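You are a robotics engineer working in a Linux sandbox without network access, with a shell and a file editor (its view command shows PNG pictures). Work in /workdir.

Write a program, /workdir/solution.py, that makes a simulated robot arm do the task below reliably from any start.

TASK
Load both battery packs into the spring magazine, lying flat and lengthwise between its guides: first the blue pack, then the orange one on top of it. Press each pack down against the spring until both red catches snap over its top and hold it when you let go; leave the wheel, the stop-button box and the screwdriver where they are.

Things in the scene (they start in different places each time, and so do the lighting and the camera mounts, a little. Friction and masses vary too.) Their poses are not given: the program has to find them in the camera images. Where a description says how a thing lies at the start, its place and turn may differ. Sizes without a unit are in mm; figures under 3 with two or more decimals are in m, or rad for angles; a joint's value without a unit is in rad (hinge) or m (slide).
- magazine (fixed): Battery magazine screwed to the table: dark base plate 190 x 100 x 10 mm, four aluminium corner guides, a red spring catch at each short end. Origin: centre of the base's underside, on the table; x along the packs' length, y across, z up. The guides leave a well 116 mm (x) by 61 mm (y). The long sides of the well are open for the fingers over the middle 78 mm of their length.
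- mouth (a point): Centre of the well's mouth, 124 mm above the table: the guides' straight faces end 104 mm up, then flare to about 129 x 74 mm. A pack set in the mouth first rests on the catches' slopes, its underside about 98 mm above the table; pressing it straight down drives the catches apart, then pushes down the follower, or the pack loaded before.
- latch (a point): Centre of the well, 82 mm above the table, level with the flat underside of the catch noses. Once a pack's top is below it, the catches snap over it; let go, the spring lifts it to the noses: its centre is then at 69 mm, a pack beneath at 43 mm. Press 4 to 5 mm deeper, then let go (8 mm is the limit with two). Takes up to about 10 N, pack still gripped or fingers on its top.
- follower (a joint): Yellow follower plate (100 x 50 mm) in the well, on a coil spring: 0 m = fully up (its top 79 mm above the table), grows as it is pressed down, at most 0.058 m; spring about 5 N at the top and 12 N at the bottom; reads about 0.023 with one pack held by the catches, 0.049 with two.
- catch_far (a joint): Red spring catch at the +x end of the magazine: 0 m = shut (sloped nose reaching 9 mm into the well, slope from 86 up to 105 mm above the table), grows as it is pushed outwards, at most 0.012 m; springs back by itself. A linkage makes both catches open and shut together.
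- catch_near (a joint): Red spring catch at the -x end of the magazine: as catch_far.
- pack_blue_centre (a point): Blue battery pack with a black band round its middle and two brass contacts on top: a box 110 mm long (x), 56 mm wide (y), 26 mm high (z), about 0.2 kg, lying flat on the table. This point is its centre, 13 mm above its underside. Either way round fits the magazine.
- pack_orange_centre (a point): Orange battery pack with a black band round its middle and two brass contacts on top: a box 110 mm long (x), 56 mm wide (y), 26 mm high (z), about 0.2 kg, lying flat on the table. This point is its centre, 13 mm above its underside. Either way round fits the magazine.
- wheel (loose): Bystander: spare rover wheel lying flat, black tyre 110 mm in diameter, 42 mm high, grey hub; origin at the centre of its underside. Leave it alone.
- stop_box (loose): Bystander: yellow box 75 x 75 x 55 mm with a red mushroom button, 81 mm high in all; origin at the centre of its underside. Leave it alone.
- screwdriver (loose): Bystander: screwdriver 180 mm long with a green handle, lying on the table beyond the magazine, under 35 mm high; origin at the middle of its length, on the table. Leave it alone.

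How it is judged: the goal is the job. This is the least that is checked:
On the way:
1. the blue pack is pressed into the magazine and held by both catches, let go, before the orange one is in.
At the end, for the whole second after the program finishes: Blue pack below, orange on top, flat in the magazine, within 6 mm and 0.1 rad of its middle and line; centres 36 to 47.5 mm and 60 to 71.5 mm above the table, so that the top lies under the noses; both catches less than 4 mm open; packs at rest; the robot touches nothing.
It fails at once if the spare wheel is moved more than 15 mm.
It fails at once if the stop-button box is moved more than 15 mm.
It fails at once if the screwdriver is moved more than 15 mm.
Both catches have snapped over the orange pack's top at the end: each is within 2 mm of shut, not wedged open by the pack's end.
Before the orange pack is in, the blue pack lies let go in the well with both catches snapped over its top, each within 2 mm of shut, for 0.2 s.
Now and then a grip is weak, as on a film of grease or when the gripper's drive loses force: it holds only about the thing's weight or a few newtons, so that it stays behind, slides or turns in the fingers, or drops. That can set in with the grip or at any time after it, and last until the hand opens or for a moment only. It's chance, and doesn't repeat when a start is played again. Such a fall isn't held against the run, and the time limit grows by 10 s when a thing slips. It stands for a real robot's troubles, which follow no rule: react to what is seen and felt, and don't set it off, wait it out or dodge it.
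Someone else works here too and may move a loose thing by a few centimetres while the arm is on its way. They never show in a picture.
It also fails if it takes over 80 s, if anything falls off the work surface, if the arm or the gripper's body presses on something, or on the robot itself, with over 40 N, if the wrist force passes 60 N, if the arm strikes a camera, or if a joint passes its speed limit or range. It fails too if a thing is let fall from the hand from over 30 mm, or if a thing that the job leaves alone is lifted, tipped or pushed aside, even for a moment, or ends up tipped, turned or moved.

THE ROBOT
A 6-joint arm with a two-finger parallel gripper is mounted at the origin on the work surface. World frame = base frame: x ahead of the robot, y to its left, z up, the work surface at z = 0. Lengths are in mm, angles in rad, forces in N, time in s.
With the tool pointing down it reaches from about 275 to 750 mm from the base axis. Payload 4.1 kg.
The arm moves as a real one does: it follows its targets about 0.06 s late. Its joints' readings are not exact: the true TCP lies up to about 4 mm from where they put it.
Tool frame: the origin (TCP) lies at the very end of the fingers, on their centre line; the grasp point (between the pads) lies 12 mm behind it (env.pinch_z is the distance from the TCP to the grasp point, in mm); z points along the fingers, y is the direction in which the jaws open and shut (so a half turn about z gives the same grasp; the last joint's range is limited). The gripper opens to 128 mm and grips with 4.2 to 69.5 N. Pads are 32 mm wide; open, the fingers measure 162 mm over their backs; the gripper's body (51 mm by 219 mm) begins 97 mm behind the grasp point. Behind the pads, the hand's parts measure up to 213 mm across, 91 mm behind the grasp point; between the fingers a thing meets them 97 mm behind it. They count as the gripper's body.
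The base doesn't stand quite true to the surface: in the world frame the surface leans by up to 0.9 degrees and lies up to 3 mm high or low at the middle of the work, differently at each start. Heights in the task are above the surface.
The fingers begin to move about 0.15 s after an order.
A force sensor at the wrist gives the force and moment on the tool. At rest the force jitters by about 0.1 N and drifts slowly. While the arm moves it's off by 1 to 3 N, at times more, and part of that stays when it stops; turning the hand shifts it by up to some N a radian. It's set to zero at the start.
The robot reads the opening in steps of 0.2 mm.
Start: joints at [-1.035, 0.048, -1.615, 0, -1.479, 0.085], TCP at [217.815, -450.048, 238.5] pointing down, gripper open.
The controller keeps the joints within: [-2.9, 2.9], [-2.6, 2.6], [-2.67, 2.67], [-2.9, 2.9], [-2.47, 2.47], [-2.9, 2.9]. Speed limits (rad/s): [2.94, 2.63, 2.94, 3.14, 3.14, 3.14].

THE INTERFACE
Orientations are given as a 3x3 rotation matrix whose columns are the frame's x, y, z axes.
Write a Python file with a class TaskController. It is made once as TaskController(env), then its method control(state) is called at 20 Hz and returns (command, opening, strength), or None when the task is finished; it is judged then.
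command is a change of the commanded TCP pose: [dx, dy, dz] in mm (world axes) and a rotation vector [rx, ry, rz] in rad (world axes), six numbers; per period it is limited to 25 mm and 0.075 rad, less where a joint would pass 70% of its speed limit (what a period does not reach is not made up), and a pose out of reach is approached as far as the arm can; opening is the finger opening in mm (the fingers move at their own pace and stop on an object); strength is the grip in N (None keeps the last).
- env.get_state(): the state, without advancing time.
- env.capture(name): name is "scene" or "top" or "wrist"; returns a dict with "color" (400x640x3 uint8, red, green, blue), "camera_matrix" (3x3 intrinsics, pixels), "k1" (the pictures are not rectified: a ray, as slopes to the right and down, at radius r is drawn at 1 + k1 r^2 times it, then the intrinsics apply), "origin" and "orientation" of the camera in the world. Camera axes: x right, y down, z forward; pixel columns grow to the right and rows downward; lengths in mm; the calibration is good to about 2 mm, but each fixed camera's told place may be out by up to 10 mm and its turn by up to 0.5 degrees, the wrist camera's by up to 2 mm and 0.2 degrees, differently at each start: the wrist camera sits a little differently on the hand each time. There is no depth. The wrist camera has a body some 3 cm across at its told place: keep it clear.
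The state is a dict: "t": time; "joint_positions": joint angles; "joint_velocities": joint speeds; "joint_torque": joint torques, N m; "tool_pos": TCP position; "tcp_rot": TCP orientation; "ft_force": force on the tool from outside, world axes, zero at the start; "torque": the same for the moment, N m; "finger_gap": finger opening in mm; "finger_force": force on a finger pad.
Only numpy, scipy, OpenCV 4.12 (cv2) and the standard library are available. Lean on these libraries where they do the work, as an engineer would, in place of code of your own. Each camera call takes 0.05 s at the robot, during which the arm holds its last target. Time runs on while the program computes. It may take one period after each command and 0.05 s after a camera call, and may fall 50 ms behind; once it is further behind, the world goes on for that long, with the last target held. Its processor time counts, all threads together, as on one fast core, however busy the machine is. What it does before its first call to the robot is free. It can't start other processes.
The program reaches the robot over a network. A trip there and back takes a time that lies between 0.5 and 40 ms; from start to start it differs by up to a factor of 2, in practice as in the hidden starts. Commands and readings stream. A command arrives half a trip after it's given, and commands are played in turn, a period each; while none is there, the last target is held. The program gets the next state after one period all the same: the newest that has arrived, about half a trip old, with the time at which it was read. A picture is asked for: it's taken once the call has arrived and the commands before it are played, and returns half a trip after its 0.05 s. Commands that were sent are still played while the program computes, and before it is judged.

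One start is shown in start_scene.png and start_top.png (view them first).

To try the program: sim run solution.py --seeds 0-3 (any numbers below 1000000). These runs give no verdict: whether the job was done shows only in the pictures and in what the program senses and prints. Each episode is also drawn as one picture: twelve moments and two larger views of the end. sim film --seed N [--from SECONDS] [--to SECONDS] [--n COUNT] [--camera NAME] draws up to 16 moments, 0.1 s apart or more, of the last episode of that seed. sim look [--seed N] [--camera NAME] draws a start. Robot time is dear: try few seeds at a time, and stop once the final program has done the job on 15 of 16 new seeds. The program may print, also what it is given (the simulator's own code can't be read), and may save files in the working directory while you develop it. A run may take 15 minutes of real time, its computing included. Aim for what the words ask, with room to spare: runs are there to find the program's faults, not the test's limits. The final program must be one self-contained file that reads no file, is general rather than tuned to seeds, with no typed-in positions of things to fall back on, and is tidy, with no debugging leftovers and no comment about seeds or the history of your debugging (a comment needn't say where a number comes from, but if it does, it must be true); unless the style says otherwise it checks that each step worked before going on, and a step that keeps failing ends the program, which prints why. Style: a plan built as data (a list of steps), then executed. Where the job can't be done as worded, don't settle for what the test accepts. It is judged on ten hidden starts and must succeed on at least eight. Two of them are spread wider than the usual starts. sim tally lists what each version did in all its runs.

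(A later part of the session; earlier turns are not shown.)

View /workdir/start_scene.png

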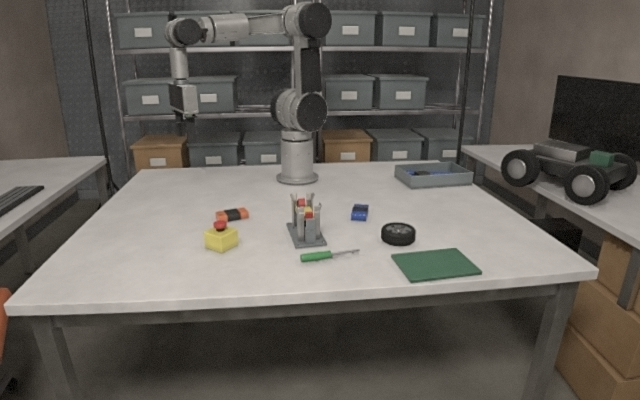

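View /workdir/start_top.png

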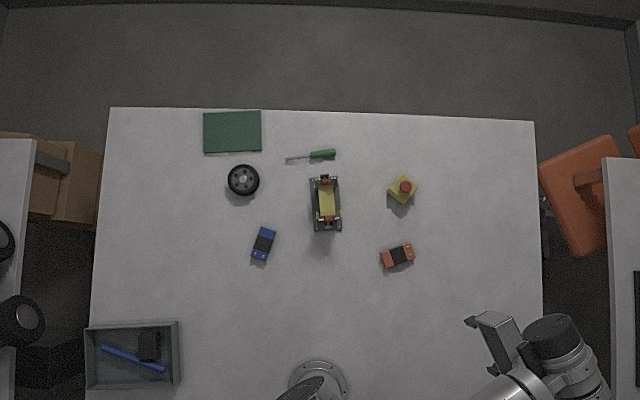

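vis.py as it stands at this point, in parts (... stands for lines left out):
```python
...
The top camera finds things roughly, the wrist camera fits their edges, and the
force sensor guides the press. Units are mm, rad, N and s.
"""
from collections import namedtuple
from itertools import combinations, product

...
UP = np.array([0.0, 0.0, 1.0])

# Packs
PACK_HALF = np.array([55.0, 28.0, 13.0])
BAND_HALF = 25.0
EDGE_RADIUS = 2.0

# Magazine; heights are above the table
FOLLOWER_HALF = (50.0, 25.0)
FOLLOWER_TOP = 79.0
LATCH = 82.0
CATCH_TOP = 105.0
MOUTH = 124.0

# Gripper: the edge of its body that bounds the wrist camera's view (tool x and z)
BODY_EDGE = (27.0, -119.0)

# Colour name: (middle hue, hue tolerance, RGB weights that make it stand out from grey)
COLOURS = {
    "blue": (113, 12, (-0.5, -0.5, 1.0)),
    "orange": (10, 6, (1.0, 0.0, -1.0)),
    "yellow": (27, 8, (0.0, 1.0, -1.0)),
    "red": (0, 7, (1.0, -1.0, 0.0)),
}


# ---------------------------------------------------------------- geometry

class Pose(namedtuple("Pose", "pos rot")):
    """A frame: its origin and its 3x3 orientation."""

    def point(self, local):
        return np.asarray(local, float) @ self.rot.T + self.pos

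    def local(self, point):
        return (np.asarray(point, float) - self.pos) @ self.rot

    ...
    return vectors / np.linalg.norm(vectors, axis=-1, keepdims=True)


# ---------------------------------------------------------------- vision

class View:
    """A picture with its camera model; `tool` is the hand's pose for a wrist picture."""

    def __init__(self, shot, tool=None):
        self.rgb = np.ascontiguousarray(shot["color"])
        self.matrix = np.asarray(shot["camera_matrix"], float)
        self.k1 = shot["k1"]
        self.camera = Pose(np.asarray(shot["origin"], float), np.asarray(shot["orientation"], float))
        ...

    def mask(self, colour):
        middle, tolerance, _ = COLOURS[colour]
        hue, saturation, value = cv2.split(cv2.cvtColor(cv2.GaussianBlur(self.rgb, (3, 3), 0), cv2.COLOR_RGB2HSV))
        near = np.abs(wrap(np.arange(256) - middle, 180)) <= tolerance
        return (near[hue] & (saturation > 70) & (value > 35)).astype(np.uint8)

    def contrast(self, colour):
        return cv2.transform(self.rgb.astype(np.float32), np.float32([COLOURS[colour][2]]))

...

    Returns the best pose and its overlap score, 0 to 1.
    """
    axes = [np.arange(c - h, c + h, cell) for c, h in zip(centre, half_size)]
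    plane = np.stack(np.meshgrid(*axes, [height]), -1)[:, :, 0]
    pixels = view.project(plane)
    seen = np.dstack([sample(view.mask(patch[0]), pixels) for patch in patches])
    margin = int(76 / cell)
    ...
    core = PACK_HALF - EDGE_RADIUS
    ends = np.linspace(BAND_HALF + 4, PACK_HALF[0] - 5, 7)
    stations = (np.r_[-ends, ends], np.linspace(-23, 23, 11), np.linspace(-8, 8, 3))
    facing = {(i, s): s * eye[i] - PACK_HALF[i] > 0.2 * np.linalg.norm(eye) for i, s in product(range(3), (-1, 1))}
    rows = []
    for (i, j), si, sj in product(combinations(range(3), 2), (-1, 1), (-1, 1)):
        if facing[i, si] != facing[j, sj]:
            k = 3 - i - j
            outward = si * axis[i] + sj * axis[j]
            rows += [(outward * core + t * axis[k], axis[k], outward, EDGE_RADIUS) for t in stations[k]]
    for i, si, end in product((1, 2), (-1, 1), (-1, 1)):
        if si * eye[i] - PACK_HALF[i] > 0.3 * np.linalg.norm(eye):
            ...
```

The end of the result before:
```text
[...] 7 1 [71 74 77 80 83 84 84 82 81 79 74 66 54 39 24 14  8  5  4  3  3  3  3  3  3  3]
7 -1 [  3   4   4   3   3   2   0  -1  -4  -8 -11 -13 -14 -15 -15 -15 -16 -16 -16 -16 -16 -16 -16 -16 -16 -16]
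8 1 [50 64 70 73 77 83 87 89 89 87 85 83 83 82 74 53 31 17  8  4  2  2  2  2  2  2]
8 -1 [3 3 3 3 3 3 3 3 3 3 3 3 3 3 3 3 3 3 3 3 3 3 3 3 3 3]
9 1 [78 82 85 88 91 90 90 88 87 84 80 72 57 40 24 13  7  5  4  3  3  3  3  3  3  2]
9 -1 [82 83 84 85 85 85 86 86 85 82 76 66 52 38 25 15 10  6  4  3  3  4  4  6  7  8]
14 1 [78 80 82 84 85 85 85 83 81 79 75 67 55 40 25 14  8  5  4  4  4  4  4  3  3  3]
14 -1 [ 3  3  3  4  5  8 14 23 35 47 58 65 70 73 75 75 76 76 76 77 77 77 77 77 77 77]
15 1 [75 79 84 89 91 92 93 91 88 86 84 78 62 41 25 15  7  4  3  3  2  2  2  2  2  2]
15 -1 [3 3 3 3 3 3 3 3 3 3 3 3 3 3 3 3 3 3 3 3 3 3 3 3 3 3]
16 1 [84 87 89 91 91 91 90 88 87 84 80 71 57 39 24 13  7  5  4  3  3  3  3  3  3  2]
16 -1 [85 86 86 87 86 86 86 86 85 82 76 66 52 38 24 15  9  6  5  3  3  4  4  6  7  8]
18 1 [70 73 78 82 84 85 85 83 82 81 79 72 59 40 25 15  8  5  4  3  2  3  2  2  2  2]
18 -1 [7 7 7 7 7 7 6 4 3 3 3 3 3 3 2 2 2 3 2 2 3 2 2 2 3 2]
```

```bash
cd /workdir; python3 - <<'E'
s=open('vis.py').read()
a=s.index('# Packs'); b=s.index('# Colour name')
s=s[:a]+'''# Packs
PACK_HALF = np.array([55.0, 28.0, 13.0])
PACK_CORNERS = PACK_HALF * list(product((-1, 1), repeat=3))
BAND_HALF = 24.75
EDGE_RADIUS = 2.0
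DULL_RIM = 0.45             # a pack's colour fades this far inside its outline
CONTACT = (41.0, 13.0)      # x and y of a brass contact

# Magazine; heights are above the table
FOLLOWER_HALF = (50.0, 25.0)
FOLLOWER_TOP = 79.0
LATCH = 82.0
CATCH_TOP = 105.0
MOUTH = 124.0
OVERTRAVEL = 4.8            # how far below the latch a pack's top is pressed
CATCH_SHUT = 1.3            # a catch seen less open than this counts as shut
MAGAZINE_PATCHES = [("yellow", -50, 50, 25), ("red", 50, 70, 13)]

# Arm and gripper
PERIOD = 0.05
REACH = (290.0, 735.0)
MAX_TWIST = 2.6             # of the hand, away from pointing outwards
MAX_LEAN = np.pi / 4
TRAVEL_HEIGHT = MOUTH + 28
GRIP_FORCE = 40.0
GRIP_DEPTH = 5.0            # of the fingertips, past a pack's centre
FINGER_ROOM = 24.0          # opening beyond the size of the thing gripped
MAX_OPENING = 128.0
JAM_FORCE = 18.0
BODY_EDGE = (27.0, -119.0)  # tool x and z of the edge that bounds the wrist camera's view

'''+s[b:]
s=s.replace("axis[k], outward, EDGE_RADIUS) for t in stations[k]]","axis[k], outward, EDGE_RADIUS - DULL_RIM)\n                     for t in stations[k]]")
s=s.replace("    facing = {(i, s): s * eye[i] - PACK_HALF[i] > 0.2 * np.linalg.norm(eye) for i, s in product(range(3), (-1, 1))}",
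"    # A face seen at a grazing angle mirrors the table and shows no colour.\n    facing = {(i, s): s * eye[i] - PACK_HALF[i] > 0.2 * np.linalg.norm(eye)\n              for i, s in product(range(3), (-1, 1))}")
s=s.replace("from collections import namedtuple","from collections import Counter, namedtuple")
s=s.replace('''    def contrast(self''','''    def bare_table(self):
        """Mask of what is pale and grey, as the table is."""
        _, saturation, value = cv2.split(self.hsv)
        return ((saturation < 60) & (value > 0.45 * np.percentile(value, 80))).astype(np.uint8)

    def contrast(self''')
s=s.replace("cv2.split(cv2.cvtColor(cv2.GaussianBlur(self.rgb, (3, 3), 0), cv2.COLOR_RGB2HSV))","cv2.split(self.hsv)")
s=s.replace('''        self.matrix =''','''        self.hsv = cv2.cvtColor(cv2.GaussianBlur(self.rgb, (3, 3), 0), cv2.COLOR_RGB2HSV)
        self.matrix =''')
a=s.index('    def rays'); b=s.index('    def sees'); s=s[:a]+s[b:]
s=s.replace('''    axes = [np.arange(c - h, c + h, cell) for c, h in zip(centre, half_size)]
    plane = np.stack(np.meshgrid(*axes, [height]), -1)[:, :, 0]
''','''    plane = level_plane(height, centre, half_size, cell)
''')
s=s.replace('''

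# ---------------------------------------------------------------- vision''','''

def azimuth(point):
    return np.arctan2(point[..., 1], point[..., 0])


def tilt(axis):
    """The angle between a unit vector and the vertical, either way up."""
    return np.arccos(min(abs(axis[2]), 1.0))


def grid(xs, ys, zs):
    return np.stack(np.meshgrid(xs, ys, zs), -1).astype(float)


def level_plane(height, centre, half_size, cell):
    return grid(*(np.arange(c - h, c + h, cell) for c, h in zip(centre, half_size)), [height])[:, :, 0]


def rolled(pose, angle):
    return Pose(pose.pos, pose.rot @ turn((angle, 0, 0)))


def within_reach(point):
    radius = np.hypot(*point[:2])
    return np.r_[point[:2] * np.clip(radius, *REACH) / radius, point[2]]


# ---------------------------------------------------------------- vision''')
s+='''

def best_pack_fit(views, colour, guesses, spread):
    return max((fit_edges(views, colour, pack_edges, guess, spread) for guess in guesses),
               key=lambda fit: fit.support)


WORKSPACE = ((500.0, 0.0), (400.0, 720.0))  # centre and half size of what the top camera searches


def spot_pack(view, colour, centre, half_size):
    """A first guess at a pack lying flat on the table, and its score."""
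    height = 22.0
    pose, score = find_pattern(view, [(colour, BAND_HALF, *PACK_HALF[:2])], height, centre, half_size)
    return Pose(pose.pos + (PACK_HALF[2] - height) * UP, pose.rot), score


def spot_magazine(view, centre, half_size):
    """A first guess at the empty magazine, and its score."""
    pose, score = find_pattern(view, MAGAZINE_PATCHES, LATCH, centre, half_size)
    return Pose(pose.pos - LATCH * UP, pose.rot), score


def carve_pack(views, colour, centre):
    """Fit a pack lying any way at all, from the space that has its colour in every view."""
    span = np.arange(-160, 160, 4.0)
    cloud = grid(centre[0] + span, centre[1] + span, np.arange(0, 170, 4.0)).reshape(-1, len(span), 3)
    votes = sum(sample(view.mask(colour), view.project(cloud)) for view in views)
    cloud = cloud[votes > len(views) - 0.5]
    if len(cloud) > 100:
        cloud = cloud[np.linalg.norm(cloud - np.median(cloud, 0), axis=1) < 2 * PACK_HALF[0]]
    if len(cloud) <= 100:
        return Fit(None, 0.0)
    length = np.linalg.svd(cloud - cloud.mean(0), full_matrices=False)[2][0]
    station = cloud @ length
    beyond = station > np.percentile(station, (2, 98)).mean()
    near, far = cloud[~beyond].mean(0), cloud[beyond].mean(0)
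    rot = Rotation.align_vectors([far - near, UP], [(1, 0, 0), UP], [np.inf, 1])[0].as_matrix()
    guesses = [rolled(Pose((near + far) / 2, rot), roll) for roll in np.radians([0, 90, 30, -30, 60, -60])]
    return best_pack_fit(views, colour, guesses, (12, 12, 12, 0.3, 0.2, 0.2))


def contact_contrast(view, pose):
    """How clearly the brass contacts stand out, at either end, on a pack's +z face."""
    x, y = CONTACT
    spots = grid([-x, x], [-y, 0, y], [PACK_HALF[2]])[:, :, 0]
    rgb = sample(cv2.blur(view.rgb.astype(np.float32), (3, 3)), view.project(pose.point(spots)))
    shade = rgb / (rgb.sum(-1, keepdims=True) + 1)
    return np.linalg.norm((shade[0] + shade[2]) / 2 - shade[1], axis=-1).max()


def catch_back(view, magazine, end):
    """How far the outer edge of the catch at `end` (+1 or -1) is from the magazine's middle."""
    stations = np.arange(62, 82, 0.1)
    strip = grid(end * stations, np.linspace(-7, 7, 12), [CATCH_TOP])[:, :, 0]
    redness = sample(view.contrast("red"), view.project(magazine.point(strip))).mean(0)
    return stations[gaussian_filter1d(redness, 8, order=1, mode="nearest").argmin()]


def free_spot(top_view):
    """The point in easy reach that has the most bare table round it."""
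    plane = level_plane(0.0, *WORKSPACE, 5.0)
    bare = sample(top_view.bare_table(), top_view.project(plane)) > 0.5
    room = cv2.distanceTransform(bare.astype(np.uint8), cv2.DIST_L2, 5)
    easy = (np.abs(np.linalg.norm(plane, axis=-1) - 460) < 90) & (np.abs(azimuth(plane)) < 0.9)
    return plane[easy][room[easy].argmax()]


# ---------------------------------------------------------------- choosing a grip

Grip = namedtuple("Grip", "tool width")


def magazine_cloud():
    """Points that fill the magazine's base, guides, catches and follower."""
    blocks = [((0, 95), 50, (10, 10)), ((39, 68), 40, (10, MOUTH)),
              ((58, 88), 16, (10, CATCH_TOP + 5)), ((0, 55), 28, (50, LATCH))]
    half = np.vstack([grid(np.linspace(*xs, 12), np.linspace(-y, y, 12), np.linspace(*zs, 12)).reshape(-1, 3)
                      for xs, y, zs in blocks])
    return np.vstack([half, half * (-1, 1, 1)])


def opening_for(width):
    return min(width + FINGER_ROOM, MAX_OPENING)


def hand_clearance(grip, points):
    """The least distance from the open hand, taken as boxes, to any of the points."""
    jaw = opening_for(grip.width) / 2
    boxes = [((-16, jaw, -45), (16, jaw + 17, 0)),      # pads
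             ((-16, jaw, -90), (16, jaw + 28, -45)),    # fingers
             ((-20, jaw, -109), (20, jaw + 43, -90)),   # slides
             ((-26, 0, -210), (26, 110, -109)),         # body
             ((26, 0, -215), (103, 20, -173))]          # camera
    local = grip.tool.local(points)
    local[:, 1] = np.abs(local[:, 1])
    return min(np.linalg.norm(local - np.clip(local, low, high), axis=1).min() for low, high in boxes)


def roll_to_right(pack):
    """The turn about a pack's length that brings it to rest top up, or on the side on the way there."""
    roll = np.arctan2(-pack.rot[2, 1], pack.rot[2, 2])
    return roll if abs(roll) < 2.0 else roll - np.sign(roll) * np.pi / 2


def grip_options(pack):
    """Grips and their costs: across the pack to load it, by its ends to move it or roll it over."""
    roll = roll_to_right(pack)
    options = [(0, 0.0, np.clip(-roll / 2, -MAX_LEAN, MAX_LEAN), 10.0)]
    if abs(roll) < 0.7 and pack.rot[2, 2] > 0:
        options += [(1, shift, lean, abs(shift) / 4 + abs(lean) * 25)
                    for shift, lean in product((0.0, -12.0, 12.0), (0.0, -0.5, 0.5))]
        options += [(0, 0.0, lean, 14.0) for lean in (-0.5, 0.5)]
    else:
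        options += [(0, 0.0, lean, 30.0) for lean in (0.0, -0.5, 0.5)]
    for (axis, shift, lean, cost), sign in product(options, (-1, 1)):
        across = pack.rot[:, axis]
        if abs(across[2]) < 0.65:
            approach = turn(lean * across) @ unit(across * across[2] - UP)
            rot = np.c_[np.cross(sign * across, approach), sign * across, approach]
            depth = GRIP_DEPTH - 10 * abs(lean)  # keeps a leaning fingertip's corner off the table
            yield Grip(Pose(pack.point((shift, 0, 0)) + depth * approach, rot), 2 * PACK_HALF[axis]), cost


def crowding(grip, view):
    """The share of the table under the worse placed finger that is not bare."""
    jaw = opening_for(grip.width) / 2
    footprints = grid(np.linspace(-16, 16, 7), [-jaw - 17, -jaw - 9, jaw + 9, jaw + 17], [0])[:, :, 0]
    return 1 - sample(view.bare_table(), view.project(grip.tool.point(footprints))).reshape(2, -1).mean(1).min()


def choose_grip(pack, magazine, view):
    """The handiest grip that keeps clear of the magazine, or None."""
    obstacle = magazine.point(magazine_cloud())
    ranked = []
    for grip, cost in grip_options(pack):
        twist = wrap(grip.tool.yaw - azimuth(grip.tool.pos))
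        clearance = hand_clearance(grip, obstacle)
        if abs(twist) < MAX_TWIST and clearance > 3:
            cost += abs(twist) + abs(wrap(grip.tool.yaw - view.tool.yaw)) / 2
            ranked.append((cost + 2 * max(10 - clearance, 0) + 20 * crowding(grip, view), grip))
    return min(ranked, key=lambda entry: entry[0])[1] if ranked else None


# ---------------------------------------------------------------- motion

class Arm:
    """Motions as generators that yield one command a period."""

    def __init__(self, env):
        self.env = env
        self.state = env.get_state()
        self.target = self.pose
        self.opening = MAX_OPENING
        self.force_zero = np.zeros(3)

    @property
    def pose(self):
        return Pose(np.array(self.state["tool_pos"], float), np.array(self.state["tcp_rot"], float))

    @property
    def force(self):
        return self.state["ft_force"] - self.force_zero

    @property
    def gap(self):
        return self.state["finger_gap"]

    def look(self):
        shot = self.env.capture("wrist")
        self.state = self.env.get_state()
        return View(shot, self.pose)

    def command(self, target):
        change = np.r_[target.pos - self.target.pos, rotvec(target.rot @ self.target.rot.T)]
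        self.target = target
        return change, self.opening, GRIP_FORCE

    def nudge(self, shift):
        return self.command(Pose(self.target.pos + shift, self.target.rot))

    def wait(self, seconds):
        for _ in range(round(seconds / PERIOD)):
            yield self.command(self.target)

    def settle(self):
        """Wait, for at most a second, until the arm is still."""
        still = 0
        for _ in range(20):
            yield self.command(self.target)
            still = still + 1 if np.abs(self.state["joint_velocities"]).max() < 0.008 else 0
            if still == 3:
                return

    def zero_force(self):
        readings = []
        for command in self.wait(0.2):
            yield command
            readings.append(self.state["ft_force"])
        self.force_zero = np.mean(readings, 0)

    def set_fingers(self, opening):
        """Order an opening and wait until the fingers reach it or stop on something."""
        self.opening = opening
        for tick in range(30):
            before = self.gap
            if abs(before - opening) < 1.5:
                return
            yield self.command(self.target)
            if tick > 6 and abs(self.gap - before) < 0.1:
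                return

    def glide(self, goal, least_time=1.2):
        """A minimum-jerk straight move, gentle enough not to set the arm swinging.

        The hand turns the way round that keeps the last joint in its range.
        """
        def coordinates(pose):
            twist = wrap(pose.yaw - azimuth(pose.pos))
            lean = rotvec(pointing_down(pose.yaw).T @ pose.rot)
            return np.r_[pose.pos, lean, azimuth(pose.pos) + twist, twist]

        start = coordinates(self.target)
        change = coordinates(goal) - start
        seconds = max(least_time, np.linalg.norm(change[:3]) / 220, 1.6 * np.linalg.norm(change[3:7]),
                      2.2 * np.linalg.norm(change[3:6]), 1.2 * abs(change[7]))
        for u in np.linspace(0, 1, round(seconds / PERIOD) + 1)[1:]:
            now = start + change * u ** 3 * (10 - 15 * u + 6 * u * u)
            yield self.command(Pose(now[:3], pointing_down(now[6]) @ turn(now[3:6])))

    def move(self, goal, least_time=1.2):
        yield from self.glide(goal, least_time)
        yield from self.settle()

    def move_guarded(self, goal, limit=12.0):
        """Move, but draw back if the hand meets something; returns whether it got there."""
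        self.force_zero = np.array(self.state["ft_force"])
        for command in self.glide(goal):
            yield command
            if self.force[2] > limit:
                yield self.nudge(self.pose.pos + 3 * UP - self.target.pos)
                return False
        yield from self.settle()
        return True

    def rise(self, height=TRAVEL_HEIGHT):
        if self.target.pos[2] < height - 10:
            yield from self.glide(Pose(np.r_[self.target.pos[:2], height], self.target.rot))

    def sink(self, height, limit, top_speed=25.0):
        """Go slowly down to a height, giving way to side forces; returns False if `limit` stops it."""
        speed = 0.0
        while (left := self.target.pos[2] - height) > 0.01:
            force = self.force
            if force[2] > limit or np.linalg.norm(force) > 2 * JAM_FORCE:
                yield self.nudge(0.1 * speed * UP)
                return False
            speed = min(speed + 3, top_speed, 4 + 4 * left)
            give = np.clip(0.025 * (force[:2] - np.clip(force[:2], -2, 2)), -0.4, 0.4)
            yield self.nudge(np.r_[give, -min(left, speed * PERIOD)])
        return True

    def ease_off(self):
        """Rise until the spring no longer pushes on the hand."""
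        for _ in range(40):
            if self.force[2] < 2.5:
                return
            yield self.nudge(1.5 * UP)


# ---------------------------------------------------------------- the steps

class StepFailed(Exception):
    """A step's check did not pass."""


class Loader:
    """The steps of the job, and what is known about the scene.

    Each step is a generator of commands that returns its outcome or raises StepFailed.
    """

    def __init__(self, env):
        self.arm = Arm(env)
        self.park = self.arm.pose
        self.top_view = None
        self.magazine = None
        self.shut_catches = {}  # end: where its catch's outer edge is when shut
        self.packs = {}         # colour: last known pose
        self.fallen = set()     # packs that may have turned over
        self.chosen = None      # the grip to take, or taken
        self.held = None        # the gripped pack's pose in the tool frame

    # ---- looking

    def look_from_top(self):
        if np.linalg.norm(self.arm.target.pos - self.park.pos) > 1:
            yield from self.arm.move(self.park)
        self.top_view = View(self.arm.env.capture("top"))

    def look_down_on(self, pose, height=TRAVEL_HEIGHT):
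        """Bring the wrist camera over a thing, the hand in line with it, and take a picture."""
        outwards = azimuth(pose.pos)
        rot = pointing_down(outwards + wrap(pose.yaw - outwards, np.pi))
        yield from self.arm.move(Pose(within_reach(np.r_[pose.pos[:2], height] - 35 * rot[:, 0]), rot))
        return self.arm.look()

    def look_into_well(self):
        tool = Pose(self.magazine.point((-40, 0, TRAVEL_HEIGHT)), pointing_down(self.magazine.yaw))
        if np.linalg.norm(tool.pos - self.arm.target.pos) > 1:
            yield from self.arm.move(tool, 1.0)
        return self.arm.look()

    def look_all_round(self, centre):
        """Three pictures of a place from well apart."""
        rot = pointing_down(azimuth(centre))
        views = []
        for offset in ((-90, -120, 0), (-90, 120, 0), (20, 0, 0)):
            yield from self.arm.move(Pose(within_reach(np.r_[centre[:2], TRAVEL_HEIGHT + 60] + rot @ offset), rot))
            views.append(self.arm.look())
        return views

    def in_well(self, pose):
        """Whether a pack sits in the well or its mouth well enough to be pushed home."""
        seat = self.magazine.inverse() @ pose
        return np.abs(seat.pos[:2]).max() < 9 and abs(wrap(seat.yaw, np.pi)) < 0.15 and tilt(seat.rot[:, 2]) < 0.25

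    def fit_in_well(self, view, colour, heights):
        guesses = [Pose(self.magazine.point(height * UP), self.magazine.rot) for height in heights]
        fit = best_pack_fit([view], colour, guesses, (4, 4, 8, 0.03, 0.08, 0.05))
        return fit.pose if fit.support > 0.55 and self.in_well(fit.pose) else None

    def recognise(self, view, colour, guess):
        """A pack's pose if one picture shows it plainly: on the table, or in the well."""
        for start in (guess, self.packs[colour]):
            if start.pos[2] < 40:
                fit = fit_edges([view], colour, pack_edges, start, (8, 8, 8, 0.01, 0.01, 0.1))
                if fit.support > 0.8:
                    return fit.pose
        if np.linalg.norm(self.magazine.local(guess.pos)[:2]) < 80:
            return self.fit_in_well(view, colour, (69, 92, 114))
        return None

    def catch_opening(self, view, ends):
        return np.mean([catch_back(view, self.magazine, end) - self.shut_catches[end] for end in ends])

    # ---- holding

    def holding(self):
        return self.arm.gap > PACK_HALF[2] * 1.5

    def transport(self, colour, motion):
        """Run a motion with a pack in the hand, keeping track of where it was last held."""
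        for command in motion:
            yield command
            if self.arm.gap > self.chosen.width - 3:
                self.packs[colour] = self.arm.pose @ self.held
        if not self.holding():
            self.fallen.add(colour)
            raise StepFailed("the pack slipped out of the fingers")

    def check_hold(self, colour):
        """Measure the pack in the hand; the outcome says whether it can be loaded as it is held."""
        if self.chosen.width != 2 * PACK_HALF[1]:
            return "awkward"
        view = self.arm.look()
        before = view.tool @ self.held
        fit = fit_edges([view], colour, pack_edges, before, (8, 3, 8, 0.005, 0.1, 0.02))
        if fit.support < 0.7:
            guesses = [before @ Pose(-5 * UP, turn((0, pitch, 0))) for pitch in (0, -0.35, 0.35, -0.8, 0.8)]
            fit = best_pack_fit([view], colour, guesses, (12, 3, 12, 0.02, 0.2, 0.02))
        elif np.linalg.norm(rotvec(before.rot.T @ fit.pose.rot)) < 0.05:
            fit = fit_edges([view], colour, pack_edges, Pose(fit.pose.pos, before.rot),
                            (8, 3, 8, 0.005, 0.005, 0.02), reaches=(4, 3))
        if fit.support < 0.55:
            return "awkward"
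        self.held = view.tool.inverse() @ fit.pose
        square = abs(self.held.pos[0]) < 18 and self.held.pos[2] < 9 and tilt(self.held.rot[:, 2]) < 0.2
        return "done" if square else "awkward"

    def press_home(self, height):
        """Go down to `height`, or a little further, until the catches are seen shut."""
        for extra in (0.0, 1.5, 3.0):
            free = yield from self.arm.sink(height - extra, JAM_FORCE)
            yield from self.arm.wait(0.3)
            deep = self.arm.pose.pos[2] < height + OVERTRAVEL
            if deep and abs(self.catch_opening(self.arm.look(), (1,))) < CATCH_SHUT:
                return True
            if not free:
                break
        yield from self.arm.ease_off()
        return False

    # ---- steps

    def survey(self, colours):
        yield from self.look_from_top()
        self.magazine, score = spot_magazine(self.top_view, *WORKSPACE)
        if score < 0.4:
            raise StepFailed("the top camera does not show the magazine")
        for colour in colours:
            self.packs[colour], score = spot_pack(self.top_view, colour, *WORKSPACE)
            if score < 0.3:
                self.park = Pose(np.zeros(3), turn(-0.3 * UP)) @ self.park
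                raise StepFailed(f"the top camera does not show the {colour} pack")
        return "done"

    def measure_magazine(self, _):
        self.arm.opening = opening_for(2 * PACK_HALF[1])
        spread = (10, 10, 10, 0.005, 0.005, 0.2)
        high = yield from self.look_down_on(self.magazine, TRAVEL_HEIGHT + 45)
        guess, _ = spot_magazine(high, self.magazine.pos, (140, 140))
        outwards = azimuth(guess.pos)
        guess = Pose(guess.pos, turn((outwards + wrap(guess.yaw - outwards, np.pi)) * UP))
        fit = fit_edges([high], "yellow", follower_edges, guess, spread)
        if fit.support < 0.7:
            raise StepFailed("the wrist camera does not show the follower clearly")
        self.magazine = fit.pose
        low = yield from self.look_into_well()
        self.magazine, support = fit_edges([high, low], "yellow", follower_edges, fit.pose, spread, reaches=(4, 3))
        if support < 0.7:
            raise StepFailed("two pictures of the follower do not agree")
        self.shut_catches = {end: catch_back(low, self.magazine, end) for end in (-1, 1)}
        return "done"

    def find(self, colour):
        """Locate the pack with the wrist camera and choose how to take it."""
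        self.arm.opening = max(self.arm.opening, opening_for(2 * PACK_HALF[1]))
        height = TRAVEL_HEIGHT + (40 if colour in self.fallen else 0)
        yield from self.arm.rise()
        for _ in range(2):
            view = yield from self.look_down_on(self.packs[colour], height)
            guess, score = spot_pack(view, colour, self.packs[colour].pos, (280, 280))
            if score < 0.2:
                yield from self.look_from_top()
                self.packs[colour], _ = spot_pack(self.top_view, colour, *WORKSPACE)
                raise StepFailed("the pack is not where it was last seen")
            if np.linalg.norm((guess.pos - self.packs[colour].pos)[:2]) < 70:
                break
            self.packs[colour] = guess
        pose = self.recognise(view, colour, guess)
        if pose is None:
            views = yield from self.look_all_round(guess.pos)
            pose, support = carve_pack(views, colour, guess.pos)
            view = views[-1]
            if support < 0.4:
                self.packs[colour] = guess
                raise StepFailed("the pack's outline cannot be made out")
        if colour in self.fallen and tilt(pose.rot[:, 2]) < 1.0:
            pose = pose if pose.rot[2, 2] > 0 else rolled(pose, np.pi)
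            pose = pose if contact_contrast(view, pose) > 0.015 else rolled(pose, np.pi)
        self.packs[colour] = pose
        if self.in_well(pose):
            return "in well"
        self.chosen = choose_grip(pose, self.magazine, view)
        if self.chosen is None:
            raise StepFailed("no grip on the pack keeps the hand clear of the magazine")
        return "done"

    def grip(self, colour):
        """Come down round the pack, looking again on the way in case it was moved, and close."""
        arm, pack = self.arm, self.packs[colour]
        tool, width = self.chosen
        on_pack = pack.inverse() @ tool
        standoff = Pose((tool.local(pack.point(PACK_CORNERS))[:, 2].min() - 18) * UP, np.eye(3))
        hover = tool @ standoff
        arm.opening = opening_for(width)
        turning = np.linalg.norm(rotvec(tool.rot @ arm.target.rot.T)) > 0.4
        if turning or hand_clearance(self.chosen, self.magazine.point(magazine_cloud())) < 25:
            yield from arm.glide(Pose(np.r_[hover.pos[:2], max(hover.pos[2], arm.target.pos[2])], tool.rot), 0.8)
        for goal, allowed in ((standoff, 12.0), (Pose(np.zeros(3), np.eye(3)), 7.0)):
            if not (yield from arm.move_guarded(pack @ on_pack @ goal)):
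                raise StepFailed("the hand met something on the way down")
            seen, support = fit_edges([arm.look()], colour, pack_edges, pack, (6, 6, 3, 0.003, 0.003, 0.1))
            plain = tilt(tool.rot[:, 2]) < 0.1 and tilt(pack.rot[:, 2]) < 0.1 and width == 2 * PACK_HALF[1]
            if support < (0.6 if plain else 0.25) or np.linalg.norm(seen.pos - pack.pos) > allowed:
                raise StepFailed("the pack is no longer where it was measured")
            if plain:
                pack = self.packs[colour] = seen
        yield from arm.set_fingers(0.0)
        if abs(arm.gap - width) > 3:
            yield from arm.set_fingers(opening_for(width))
            raise StepFailed("the fingers did not close on the pack")
        self.held = Pose(arm.pose.local(pack.pos), on_pack.rot.T)
        return "done"

    def lift(self, colour):
        tool = self.arm.target
        lowest = (tool @ self.held).point(PACK_CORNERS)[:, 2].min()
        climb = max(self.magazine.pos[2] + MOUTH + 20 - lowest, 10)
        yield from self.transport(colour, self.arm.move(Pose(tool.pos + climb * UP, tool.rot), 1.3))
        return self.check_hold(colour)

    def tool_in_line(self, underside):
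        """The tool pose that holds the pack in line with the well, its underside at a height."""
        rot = turn(self.magazine.yaw * UP)
        if self.held.rot[0, 0] < 0:
            rot = rot @ turn(np.pi * UP)
        return Pose(self.magazine.point((underside + PACK_HALF[2]) * UP), rot) @ self.held.inverse()

    def carry(self, colour):
        yield from self.transport(colour, self.arm.move(self.tool_in_line(MOUTH + 16), 1.4))
        return self.check_hold(colour)

    def lay_down(self, colour):
        """Set an awkwardly held pack on a free part of the table, rolled towards top up."""
        arm = self.arm
        spot = free_spot(self.top_view)
        pack = arm.target @ self.held
        # Of the faces that the hand can turn upwards, take the one nearest to being the top.
        faces = [pack.rot[:, 2], pack.rot[:, 1], -pack.rot[:, 1], -pack.rot[:, 2]]
        face = next((face for face in faces if -face @ arm.target.rot[:, 2] > np.cos(MAX_LEAN + 0.2)), UP)
        rot = Rotation.align_vectors([UP], [face])[0].as_matrix() @ arm.target.rot
        # The arm leans the hand most easily to the side.
        heading = Pose(spot, rot).yaw
        twist = wrap(heading - azimuth(arm.target.pos))
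        rot = turn((azimuth(spot) + np.copysign(np.pi / 2, twist) - heading) * UP) @ rot
        hang = -(Pose(np.zeros(3), rot) @ self.held).point(PACK_CORNERS)[:, 2].min()
        yield from self.transport(colour, arm.glide(Pose(spot + (MOUTH + 30 + hang) * UP, rot)))
        yield from self.transport(colour, arm.move_guarded(Pose(spot + (hang + 22) * UP, rot)))
        yield from arm.zero_force()
        if (yield from arm.sink(hang - 20, 6.0, top_speed=18.0)):
            raise StepFailed("the pack did not meet the table")
        self.packs[colour] = arm.pose @ self.held
        yield from arm.set_fingers(opening_for(self.chosen.width))
        yield from arm.glide(Pose(arm.target.point(-50 * UP), rot), 0.7)
        return "done"

    def press(self, colour):
        """Press the gripped pack down until the catches snap over it, and let go."""
        arm = self.arm
        start = self.tool_in_line(MOUTH + 8)
        yield from self.transport(colour, arm.move(start, 0.7))
        yield from arm.zero_force()
        latched = yield from self.press_home(self.tool_in_line(LATCH - OVERTRAVEL - 2 * PACK_HALF[2]).pos[2])
        yield from arm.set_fingers(opening_for(self.chosen.width))
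        if not latched:
            raise StepFailed("the catches did not shut over the gripped pack")
        return "done"

    def push(self, colour):
        """Press a pack that lies in the well home, with the shut fingers on its top."""
        arm = self.arm
        rot = pointing_down(self.magazine.yaw)
        top = self.magazine.local(self.packs[colour].pos)[2] + PACK_HALF[2]
        arm.opening = 0.0
        yield from arm.move(Pose(self.magazine.point((max(top, MOUTH) + 14) * UP), rot))
        yield from arm.zero_force()
        if not (yield from self.press_home(self.magazine.pos[2] + LATCH - OVERTRAVEL)):
            raise StepFailed("the catches did not shut over the pushed pack")
        return "done"

    def inspect(self, colour):
        """With the hand clear, check that the pack lies under both catches and that they are shut."""
        yield from self.arm.rise()
        self.arm.opening = opening_for(2 * PACK_HALF[1])
        view = yield from self.look_into_well()
        seated = LATCH - PACK_HALF[2]
        pose = self.fit_in_well(view, colour, (seated,))
        if pose is None or abs(self.magazine.local(pose.pos)[2] - seated) > 6:
            raise StepFailed("the pack does not lie under the catches")
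        if abs(self.catch_opening(view, (-1, 1))) > CATCH_SHUT:
            raise StepFailed("the catches are not shut")
        return "done"


# ---------------------------------------------------------------- the plan

# `routes` maps an outcome to the action, on the same subject, that comes next;
# an outcome without a route leads to the following step.
Step = namedtuple("Step", "action subject routes")
MAX_TRIES = 6


def build_plan(colours):
    plan = [Step("survey", colours, {"failed": "survey"}),
            Step("measure_magazine", colours, {"failed": "survey"})]
    for colour in colours:
        plan += [
            Step("find", colour, {"failed": "find", "in well": "push"}),
            Step("grip", colour, {"failed": "find"}),
            Step("lift", colour, {"failed": "find", "awkward": "lay_down"}),
            Step("carry", colour, {"failed": "find", "awkward": "lay_down"}),
            Step("press", colour, {"failed": "find", "done": "inspect"}),
            Step("lay_down", colour, {"failed": "find", "done": "find"}),
            Step("push", colour, {"failed": "find"}),
            Step("inspect", colour, {"failed": "find"}),
        ]
    return plan


class TaskController:
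    def __init__(self, env):
        self.loader = Loader(env)
        self.commands = self.execute(build_plan(("blue", "orange")))

    def control(self, state):
        self.loader.arm.state = state
        return next(self.commands, None)

    def execute(self, plan):
        places = {(step.action, step.subject): index for index, step in enumerate(plan)}
        tries = Counter()
        index, trouble = 0, "the pack could not be gripped squarely"
        while index < len(plan):
            step = plan[index]
            tries[index] += 1
            if tries[index] > MAX_TRIES:
                print(f"Giving up after {MAX_TRIES} tries at {step.action} {step.subject}: {trouble}.")
                return
            try:
                outcome = yield from getattr(self.loader, step.action)(step.subject)
            except StepFailed as failure:
                outcome, trouble = "failed", str(failure)
                print(f"{self.loader.arm.state['t']:.1f} s: {step.action} {step.subject} failed: {trouble}.")
            index = places[step.routes[outcome], step.subject] if outcome in step.routes else index + 1
        print("Both packs are loaded and the catches are shut.")
'''
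open('solution.py','w').write(s)
E
cat > dbg.py <<'E'

# ---- development logging
import pickle, sys
np.set_printoptions(precision=1,suppress=True,linewidth=200)
_LOG=[]; _L=[None]
def _wrapstep(name):
    f=getattr(Loader,name)
    def g(self,sub):
        _L[0]=self
        try:
            r=yield from f(self,sub)
        finally:
            if name=='survey': self._id='%d_%d'%tuple(self.magazine.pos[:2]); print('id',self._id)
            with open(f'd/run_{self._id}.pkl','wb' if name=='survey' else 'ab') as fh: pickle.dump(_LOG,fh)
            _LOG.clear()
        x=''
        if name=='measure_magazine': x=f'{self.magazine.pos} {self.magazine.yaw:.2f} {np.array(list(self.shut_catches.values()))}'
        if name=='find': x=f'{self.packs[sub].pos} z{self.packs[sub].rot[:,2]}'+(f' w{self.chosen.width} appr{self.chosen.tool.rot[:,2]} clr {hand_clearance(self.chosen,self.magazine.point(magazine_cloud())):.0f} crowd {crowding(self.chosen,_V[0]):.2f}' if r=='done' else '')+f' contacts {contact_contrast(_V[0],self.packs[sub]):.3f}'
        if name in('grip','lift','carry'): x=f'{self.held.pos} tilt {tilt(self.held.rot[:,2]):.3f}'
        if name=='inspect': x=f'{self.magazine.local(_F[-1].pose.pos)}'
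        print(f"{self.arm.state['t']:.1f} {name} {r} {x} sup",' '.join('%.2f'%f.support for f in _F),*_N); _F.clear(); _N.clear()
        return r
    setattr(Loader,name,g)
for n in 'survey measure_magazine find grip lift carry press lay_down push inspect'.split(): _wrapstep(n)
_F=[];_N=[];_V=[None]
_fe=fit_edges
def fit_edges(*a,**k):
    f=_fe(*a,**k); _F.append(f); _LOG.append(('fit',a[1],tuple(f.pose),f.support)); return f
_fp=find_pattern
def find_pattern(*a,**k):
    r=_fp(*a,**k); _N.append('pat%.2f'%r[1]); return r
_vi=View.__init__
def _v(self,shot,tool=None):
    _vi(self,shot,tool); _V[0]=self; _LOG.append(('view',shot,tuple(tool) if tool else None,_L[0].arm.state['t']))
View.__init__=_v
_co=Loader.catch_opening
def _c(self,v,e):
    r=_co(self,v,e); _N.append(f'catch {r:.1f}'); return r
Loader.catch_opening=_c
_sk=Arm.sink
def _s(self,h,*a,**k):
    g=_sk(self,h,*a,**k); T=[]
    while True:
        try: c=next(g)
        except StopIteration as e:
            if T:
                T=np.array(T); hit=T[T[:,3]>2.5]
                _N.append(f'sink {e.value} touch {hit[0,0]-h if len(hit) else 0:.1f} maxF {np.abs(T[:,1:]).max(0)} end {T[-1,1:]}'); _LOG.append(('sink',T,h))
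            return e.value
        yield c; T.append(np.r_[self.pose.pos[2],self.force])
Arm.sink=_s
E
cat solution.py dbg.py > dev.py; sim run dev.py --seeds 0-3
```

```text
seed 0: ran (39.13 s, 0.22 s of it while the program computed)
  peaks (forces smoothed over 0.04 s; joint_speed as a share of its limit): {'wrist_N': 8.68, 'joint_speed': 0.3}
  printed:
    id 588_-76
    0.0 survey done  sup  pat0.86 pat0.78 pat0.84
    3.9 measure_magazine done [583.9 -72.1   0.6] -0.49 [68.8 68.3] sup 1.00 1.00 pat0.88
    5.9 find done [ 455.6 -339.4   11.5] z[ 0. -0.  1.] w56.0 appr[-0.  0. -1.] clr 186 crowd 0.00 contacts 0.237 sup 1.00 pat0.86
    9.3 grip done [ 0.1  0.4 -5.3] tilt 0.003 sup 1.00 1.00
    11.0 lift done [-0.3  0.7 -4.4] tilt 0.018 sup 1.00 1.00
    12.9 carry done [ 0.   0.4 -4.9] tilt 0.017 sup 0.92 0.92
    18.4 press done  sup  sink True touch 46.0 maxF [4.5 3.8 9.4] end [-1.6  0.5  7.7] catch 0.3
    21.0 inspect done [-0.9  0.3 67. ] sup 0.76 catch -0.0
    22.8 find done [525.4 273.6  16.1] z[-0. -0.  1.] w56.0 appr[ 0.  0. -1.] clr 166 crowd 0.00 contacts 0.057 sup 1.00 pat0.89
    26.3 grip done [ 0.3  0.3 -5.4] tilt 0.003 sup 1.00 0.98
    27.8 lift done [-0.2  0.4 -4.6] tilt 0.007 sup 1.00 1.00
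    29.8 carry done [-0.   0.4 -4.9] tilt 0.007 sup 0.90 0.90
    35.2 press done  sup  sink True touch 46.1 maxF [ 4.4  5.1 10.9] end [0.7 1.8 8.9] catch 0.3
    37.8 inspect done [-0.5  0.2 67.3] sup 0.78 catch -0.0
    Both packs are loaded and the catches are shut.
seed 1: ran (41.37 s, 0.21 s of it while the program computed)
  peaks (forces smoothed over 0.04 s; joint_speed as a share of its limit): {'wrist_N': 8.34, 'joint_speed': 0.41}
  printed:
    id 628_92
    0.0 survey done  sup  pat0.85 pat0.80 pat0.85
    4.5 measure_magazine done [633.5  82.9  -1.8] 0.44 [68.6 68.5] sup 1.00 1.00 pat0.89
    7.0 find done [ 484.7 -411.1   13.7] z[-0. -0.  1.] w56.0 appr[-0.  0. -1.] clr 340 crowd 0.00 contacts 0.202 sup 1.00 pat0.86
    10.5 grip done [-0.3 -0.2 -5.3] tilt 0.003 sup 1.00 1.00
    12.0 lift done [-0.6 -1.3 -5.3] tilt 0.012 sup 0.92 0.98
    14.6 carry done [-0.6 -1.5 -5.2] tilt 0.013 sup 0.86 0.86
    20.1 press done  sup  sink True touch 46.5 maxF [4.  2.5 9.1] end [-1.1 -0.6  8.2] catch 0.0
    22.7 inspect done [ 0.8 -0.3 63.9] sup 0.56 catch 0.1
    24.8 find done [341.9 290.8  14.9] z[ 0. -0.  1.] w56.0 appr[ 0.  0. -1.] clr 214 crowd 0.00 contacts 0.041 sup 1.00 pat0.90
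    28.4 grip done [ 0.4  0.4 -5.3] tilt 0.004 sup 1.00 0.92
    30.0 lift done [-0.6 -1.4 -3.8] tilt 0.019 sup 0.98 0.98
    32.1 carry done [-0.3 -1.5 -4.7] tilt 0.018 sup 0.85 0.81
    37.5 press done  sup  sink True touch 46.3 maxF [5.9 2.8 9.7] end [-1.7 -0.3  8.6] catch 0.1
    40.1 inspect done [-0.3 -0.2 67.6] sup 0.78 catch 0.1
    Both packs are loaded and the catches are shut.
seed 2: ran (38.88 s, 0.21 s of it while the program computed)
  peaks (forces smoothed over 0.04 s; joint_speed as a share of its limit): {'wrist_N': 8.88, 'joint_speed': 0.33}; upsets: ['pack_blue was moved 19 mm at 5.5 s']
  printed:
    id 572_60
    0.0 survey done  sup  pat0.86 pat0.81 pat0.86
    4.4 measure_magazine done [565.   64.   -2.2] -0.42 [68.5 68. ] sup 1.00 1.00 pat0.90
    6.3 find done [ 560.6 -236.4    6.5] z[ 0. -0.  1.] w56.0 appr[ 0.  0. -1.] clr 193 crowd 0.00 contacts 0.257 sup 1.00 pat0.86
    9.8 grip done [-0.4  0.3 -4.7] tilt 0.004 sup 1.00 1.00
    11.3 lift done [-1.   0.2 -3.8] tilt 0.019 sup 1.00 1.00
    13.3 carry done [-0.6  0.1 -4.3] tilt 0.021 sup 0.97 0.93
    18.8 press done  sup  sink True touch 45.5 maxF [5.  2.3 9.6] end [-2.   1.3  8. ] catch 0.5
    21.2 inspect done [-0.3 -0.3 67.8] sup 0.72 catch 0.1
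    22.8 find done [519.  281.5  12.2] z[-0.  0.  1.] w56.0 appr[ 0.  0. -1.] clr 50 crowd 0.00 contacts 0.049 sup 1.00 pat0.89
    26.4 grip done [-0.3 -0.2 -4.5] tilt 0.006 sup 1.00 1.00
    27.9 lift done [-0.9  0.1 -3.6] tilt 0.008 sup 1.00 1.00
    29.7 carry done [-0.7  0.2 -4. ] tilt 0.009 sup 0.97 0.97
    35.1 press done  sup  sink True touch 46.6 maxF [ 5.   4.4 10.9] end [-1.2  1.5  8.5] catch 0.5
    37.6 inspect done [-0.1 -0.2 68.1] sup 0.83 catch 0.1
    Both packs are loaded and the catches are shut.
seed 3: ran (49.88 s, 0.29 s of it while the program computed)
  peaks (forces smoothed over 0.04 s; joint_speed as a share of its limit): {'wrist_N': 8.38, 'joint_speed': 0.32}; upsets: ['pack_blue was moved 25 mm at 0.9 s']
  printed:
    id 584_12
    0.0 survey done  sup  pat0.86 pat0.80 pat0.84
    4.1 measure_magazine done [586.   22.5  -3. ] 0.07 [67.9 68. ] sup 1.00 1.00 pat0.87
    6.2 find done [ 392.3 -250.9    6.6] z[-0.  0.  1.] w56.0 appr[ 0.  0. -1.] clr 154 crowd 0.00 contacts 0.214 sup 1.00 pat0.83
    9.7 grip done [-0.4  0.3 -4.8] tilt 0.009 sup 1.00 1.00
    11.3 s: lift blue failed: the pack slipped out of the fingers.
    12.7 find done [ 382.7 -255.9    5.9] z[-0.  0.  1.] w56.0 appr[ 0.  0. -1.] clr 161 crowd 0.00 contacts 0.189 sup 1.00 pat0.80
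    16.6 grip done [-0.5  0.3 -4.7] tilt 0.002 sup 1.00 1.00
    18.3 lift done [-0.6 -0.1 -4.4] tilt 0.002 sup 1.00 1.00
    20.3 carry done [-0.5 -0.1 -4.9] tilt 0.005 sup 0.92 0.92
    25.8 press done  sup  sink True touch 46.8 maxF [5.2 0.8 9.5] end [0.4 0.7 8. ] catch -0.1
    28.4 inspect done [ 0.7  0.  68.9] sup 0.69 catch -0.1
    31.9 find done [362.2 313.5   7.2] z[ 0. -0.  1.] w56.0 appr[ 0.  0. -1.] clr 264 crowd 0.00 contacts 0.052 sup 1.00 pat0.89
    35.5 grip done [ 0.1 -0.1 -4.5] tilt 0.005 sup 1.00 1.00
    37.2 lift done [-0.4  0.4 -3.7] tilt 0.009 sup 1.00 1.00
    40.5 carry done [-0.2 -0.1 -4.1] tilt 0.007 sup 0.85 0.85
    46.0 press done  sup  sink True touch 46.8 maxF [ 6.1  1.1 10. ] end [-0.4 -0.5  8.6] catch -0.2
    48.6 inspect done [ 0.3 -0.6 68. ] sup 0.75 catch -0.1
    Both packs are loaded and the catches are shut.
seed 0 drawn, picture: /workdir/pics/film_7_0.png
seed 1 drawn, picture: /workdir/pics/film_7_1.png
seed 2 drawn, picture: /workdir/pics/film_7_2.png
seed 3 drawn, picture: /workdir/pics/film_7_3.png
4 run
```

View /workdir/pics/film_7_3.png

```bash
cd /workdir; cat > lg.py <<'E'
from solution import *
import pickle,sys
np.set_printoptions(precision=2,suppress=True,linewidth=200)
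def load(i):
    out=[]
    with open(f'd/run_{i}.pkl','rb') as f:
        while True:
            try: out+=pickle.load(f)
            except EOFError: break
    V=[]
    for e in out:
        if e[0]=='view': v=View(e[1],Pose(*e[2]) if e[2] else None); v.t=e[3]; v.fits=[]; V.append(v)
        if e[0]=='fit': V[-1].fits.append((e[1],Pose(*e[2]),e[3]))
    return V
def draw(v,crop=True):
    k=3 if crop else 1
    im=cv2.resize(v.rgb[...,::-1],None,fx=k,fy=k,interpolation=cv2.INTER_CUBIC)
    s=0
    if v.fits:
        col,p,s=max(v.fits,key=lambda f:f[2]); m=follower_edges if col=='yellow' else pack_edges
        for q in v.project(p.point(m(p.local(v.camera.pos)).points)): cv2.circle(im,tuple(np.int32((q+.5)*k)),1,(0,255,0),-1)
    if crop: im=im[40*k:330*k,240*k:400*k].copy()
    cv2.putText(im,f'{v.t:.1f} {s:.2f}',(5,20),0,.7,(0,0,255),2); return im
if __name__=='__main__':
    crop=len(sys.argv)<5;n=4 if crop else 3
    I=[draw(v,crop) for v in load(sys.argv[1]) if float(sys.argv[2])<=v.t<=float(sys.argv[3])][:12]
    I+=[I[0]*0]*(-len(I)%n); cv2.imwrite('m.png',np.vstack([np.hstack(I[i:i+n]) for i in range(0,len(I),n)]))
E
python3 lg.py 628_92 11 23
```

View /workdir/m.png

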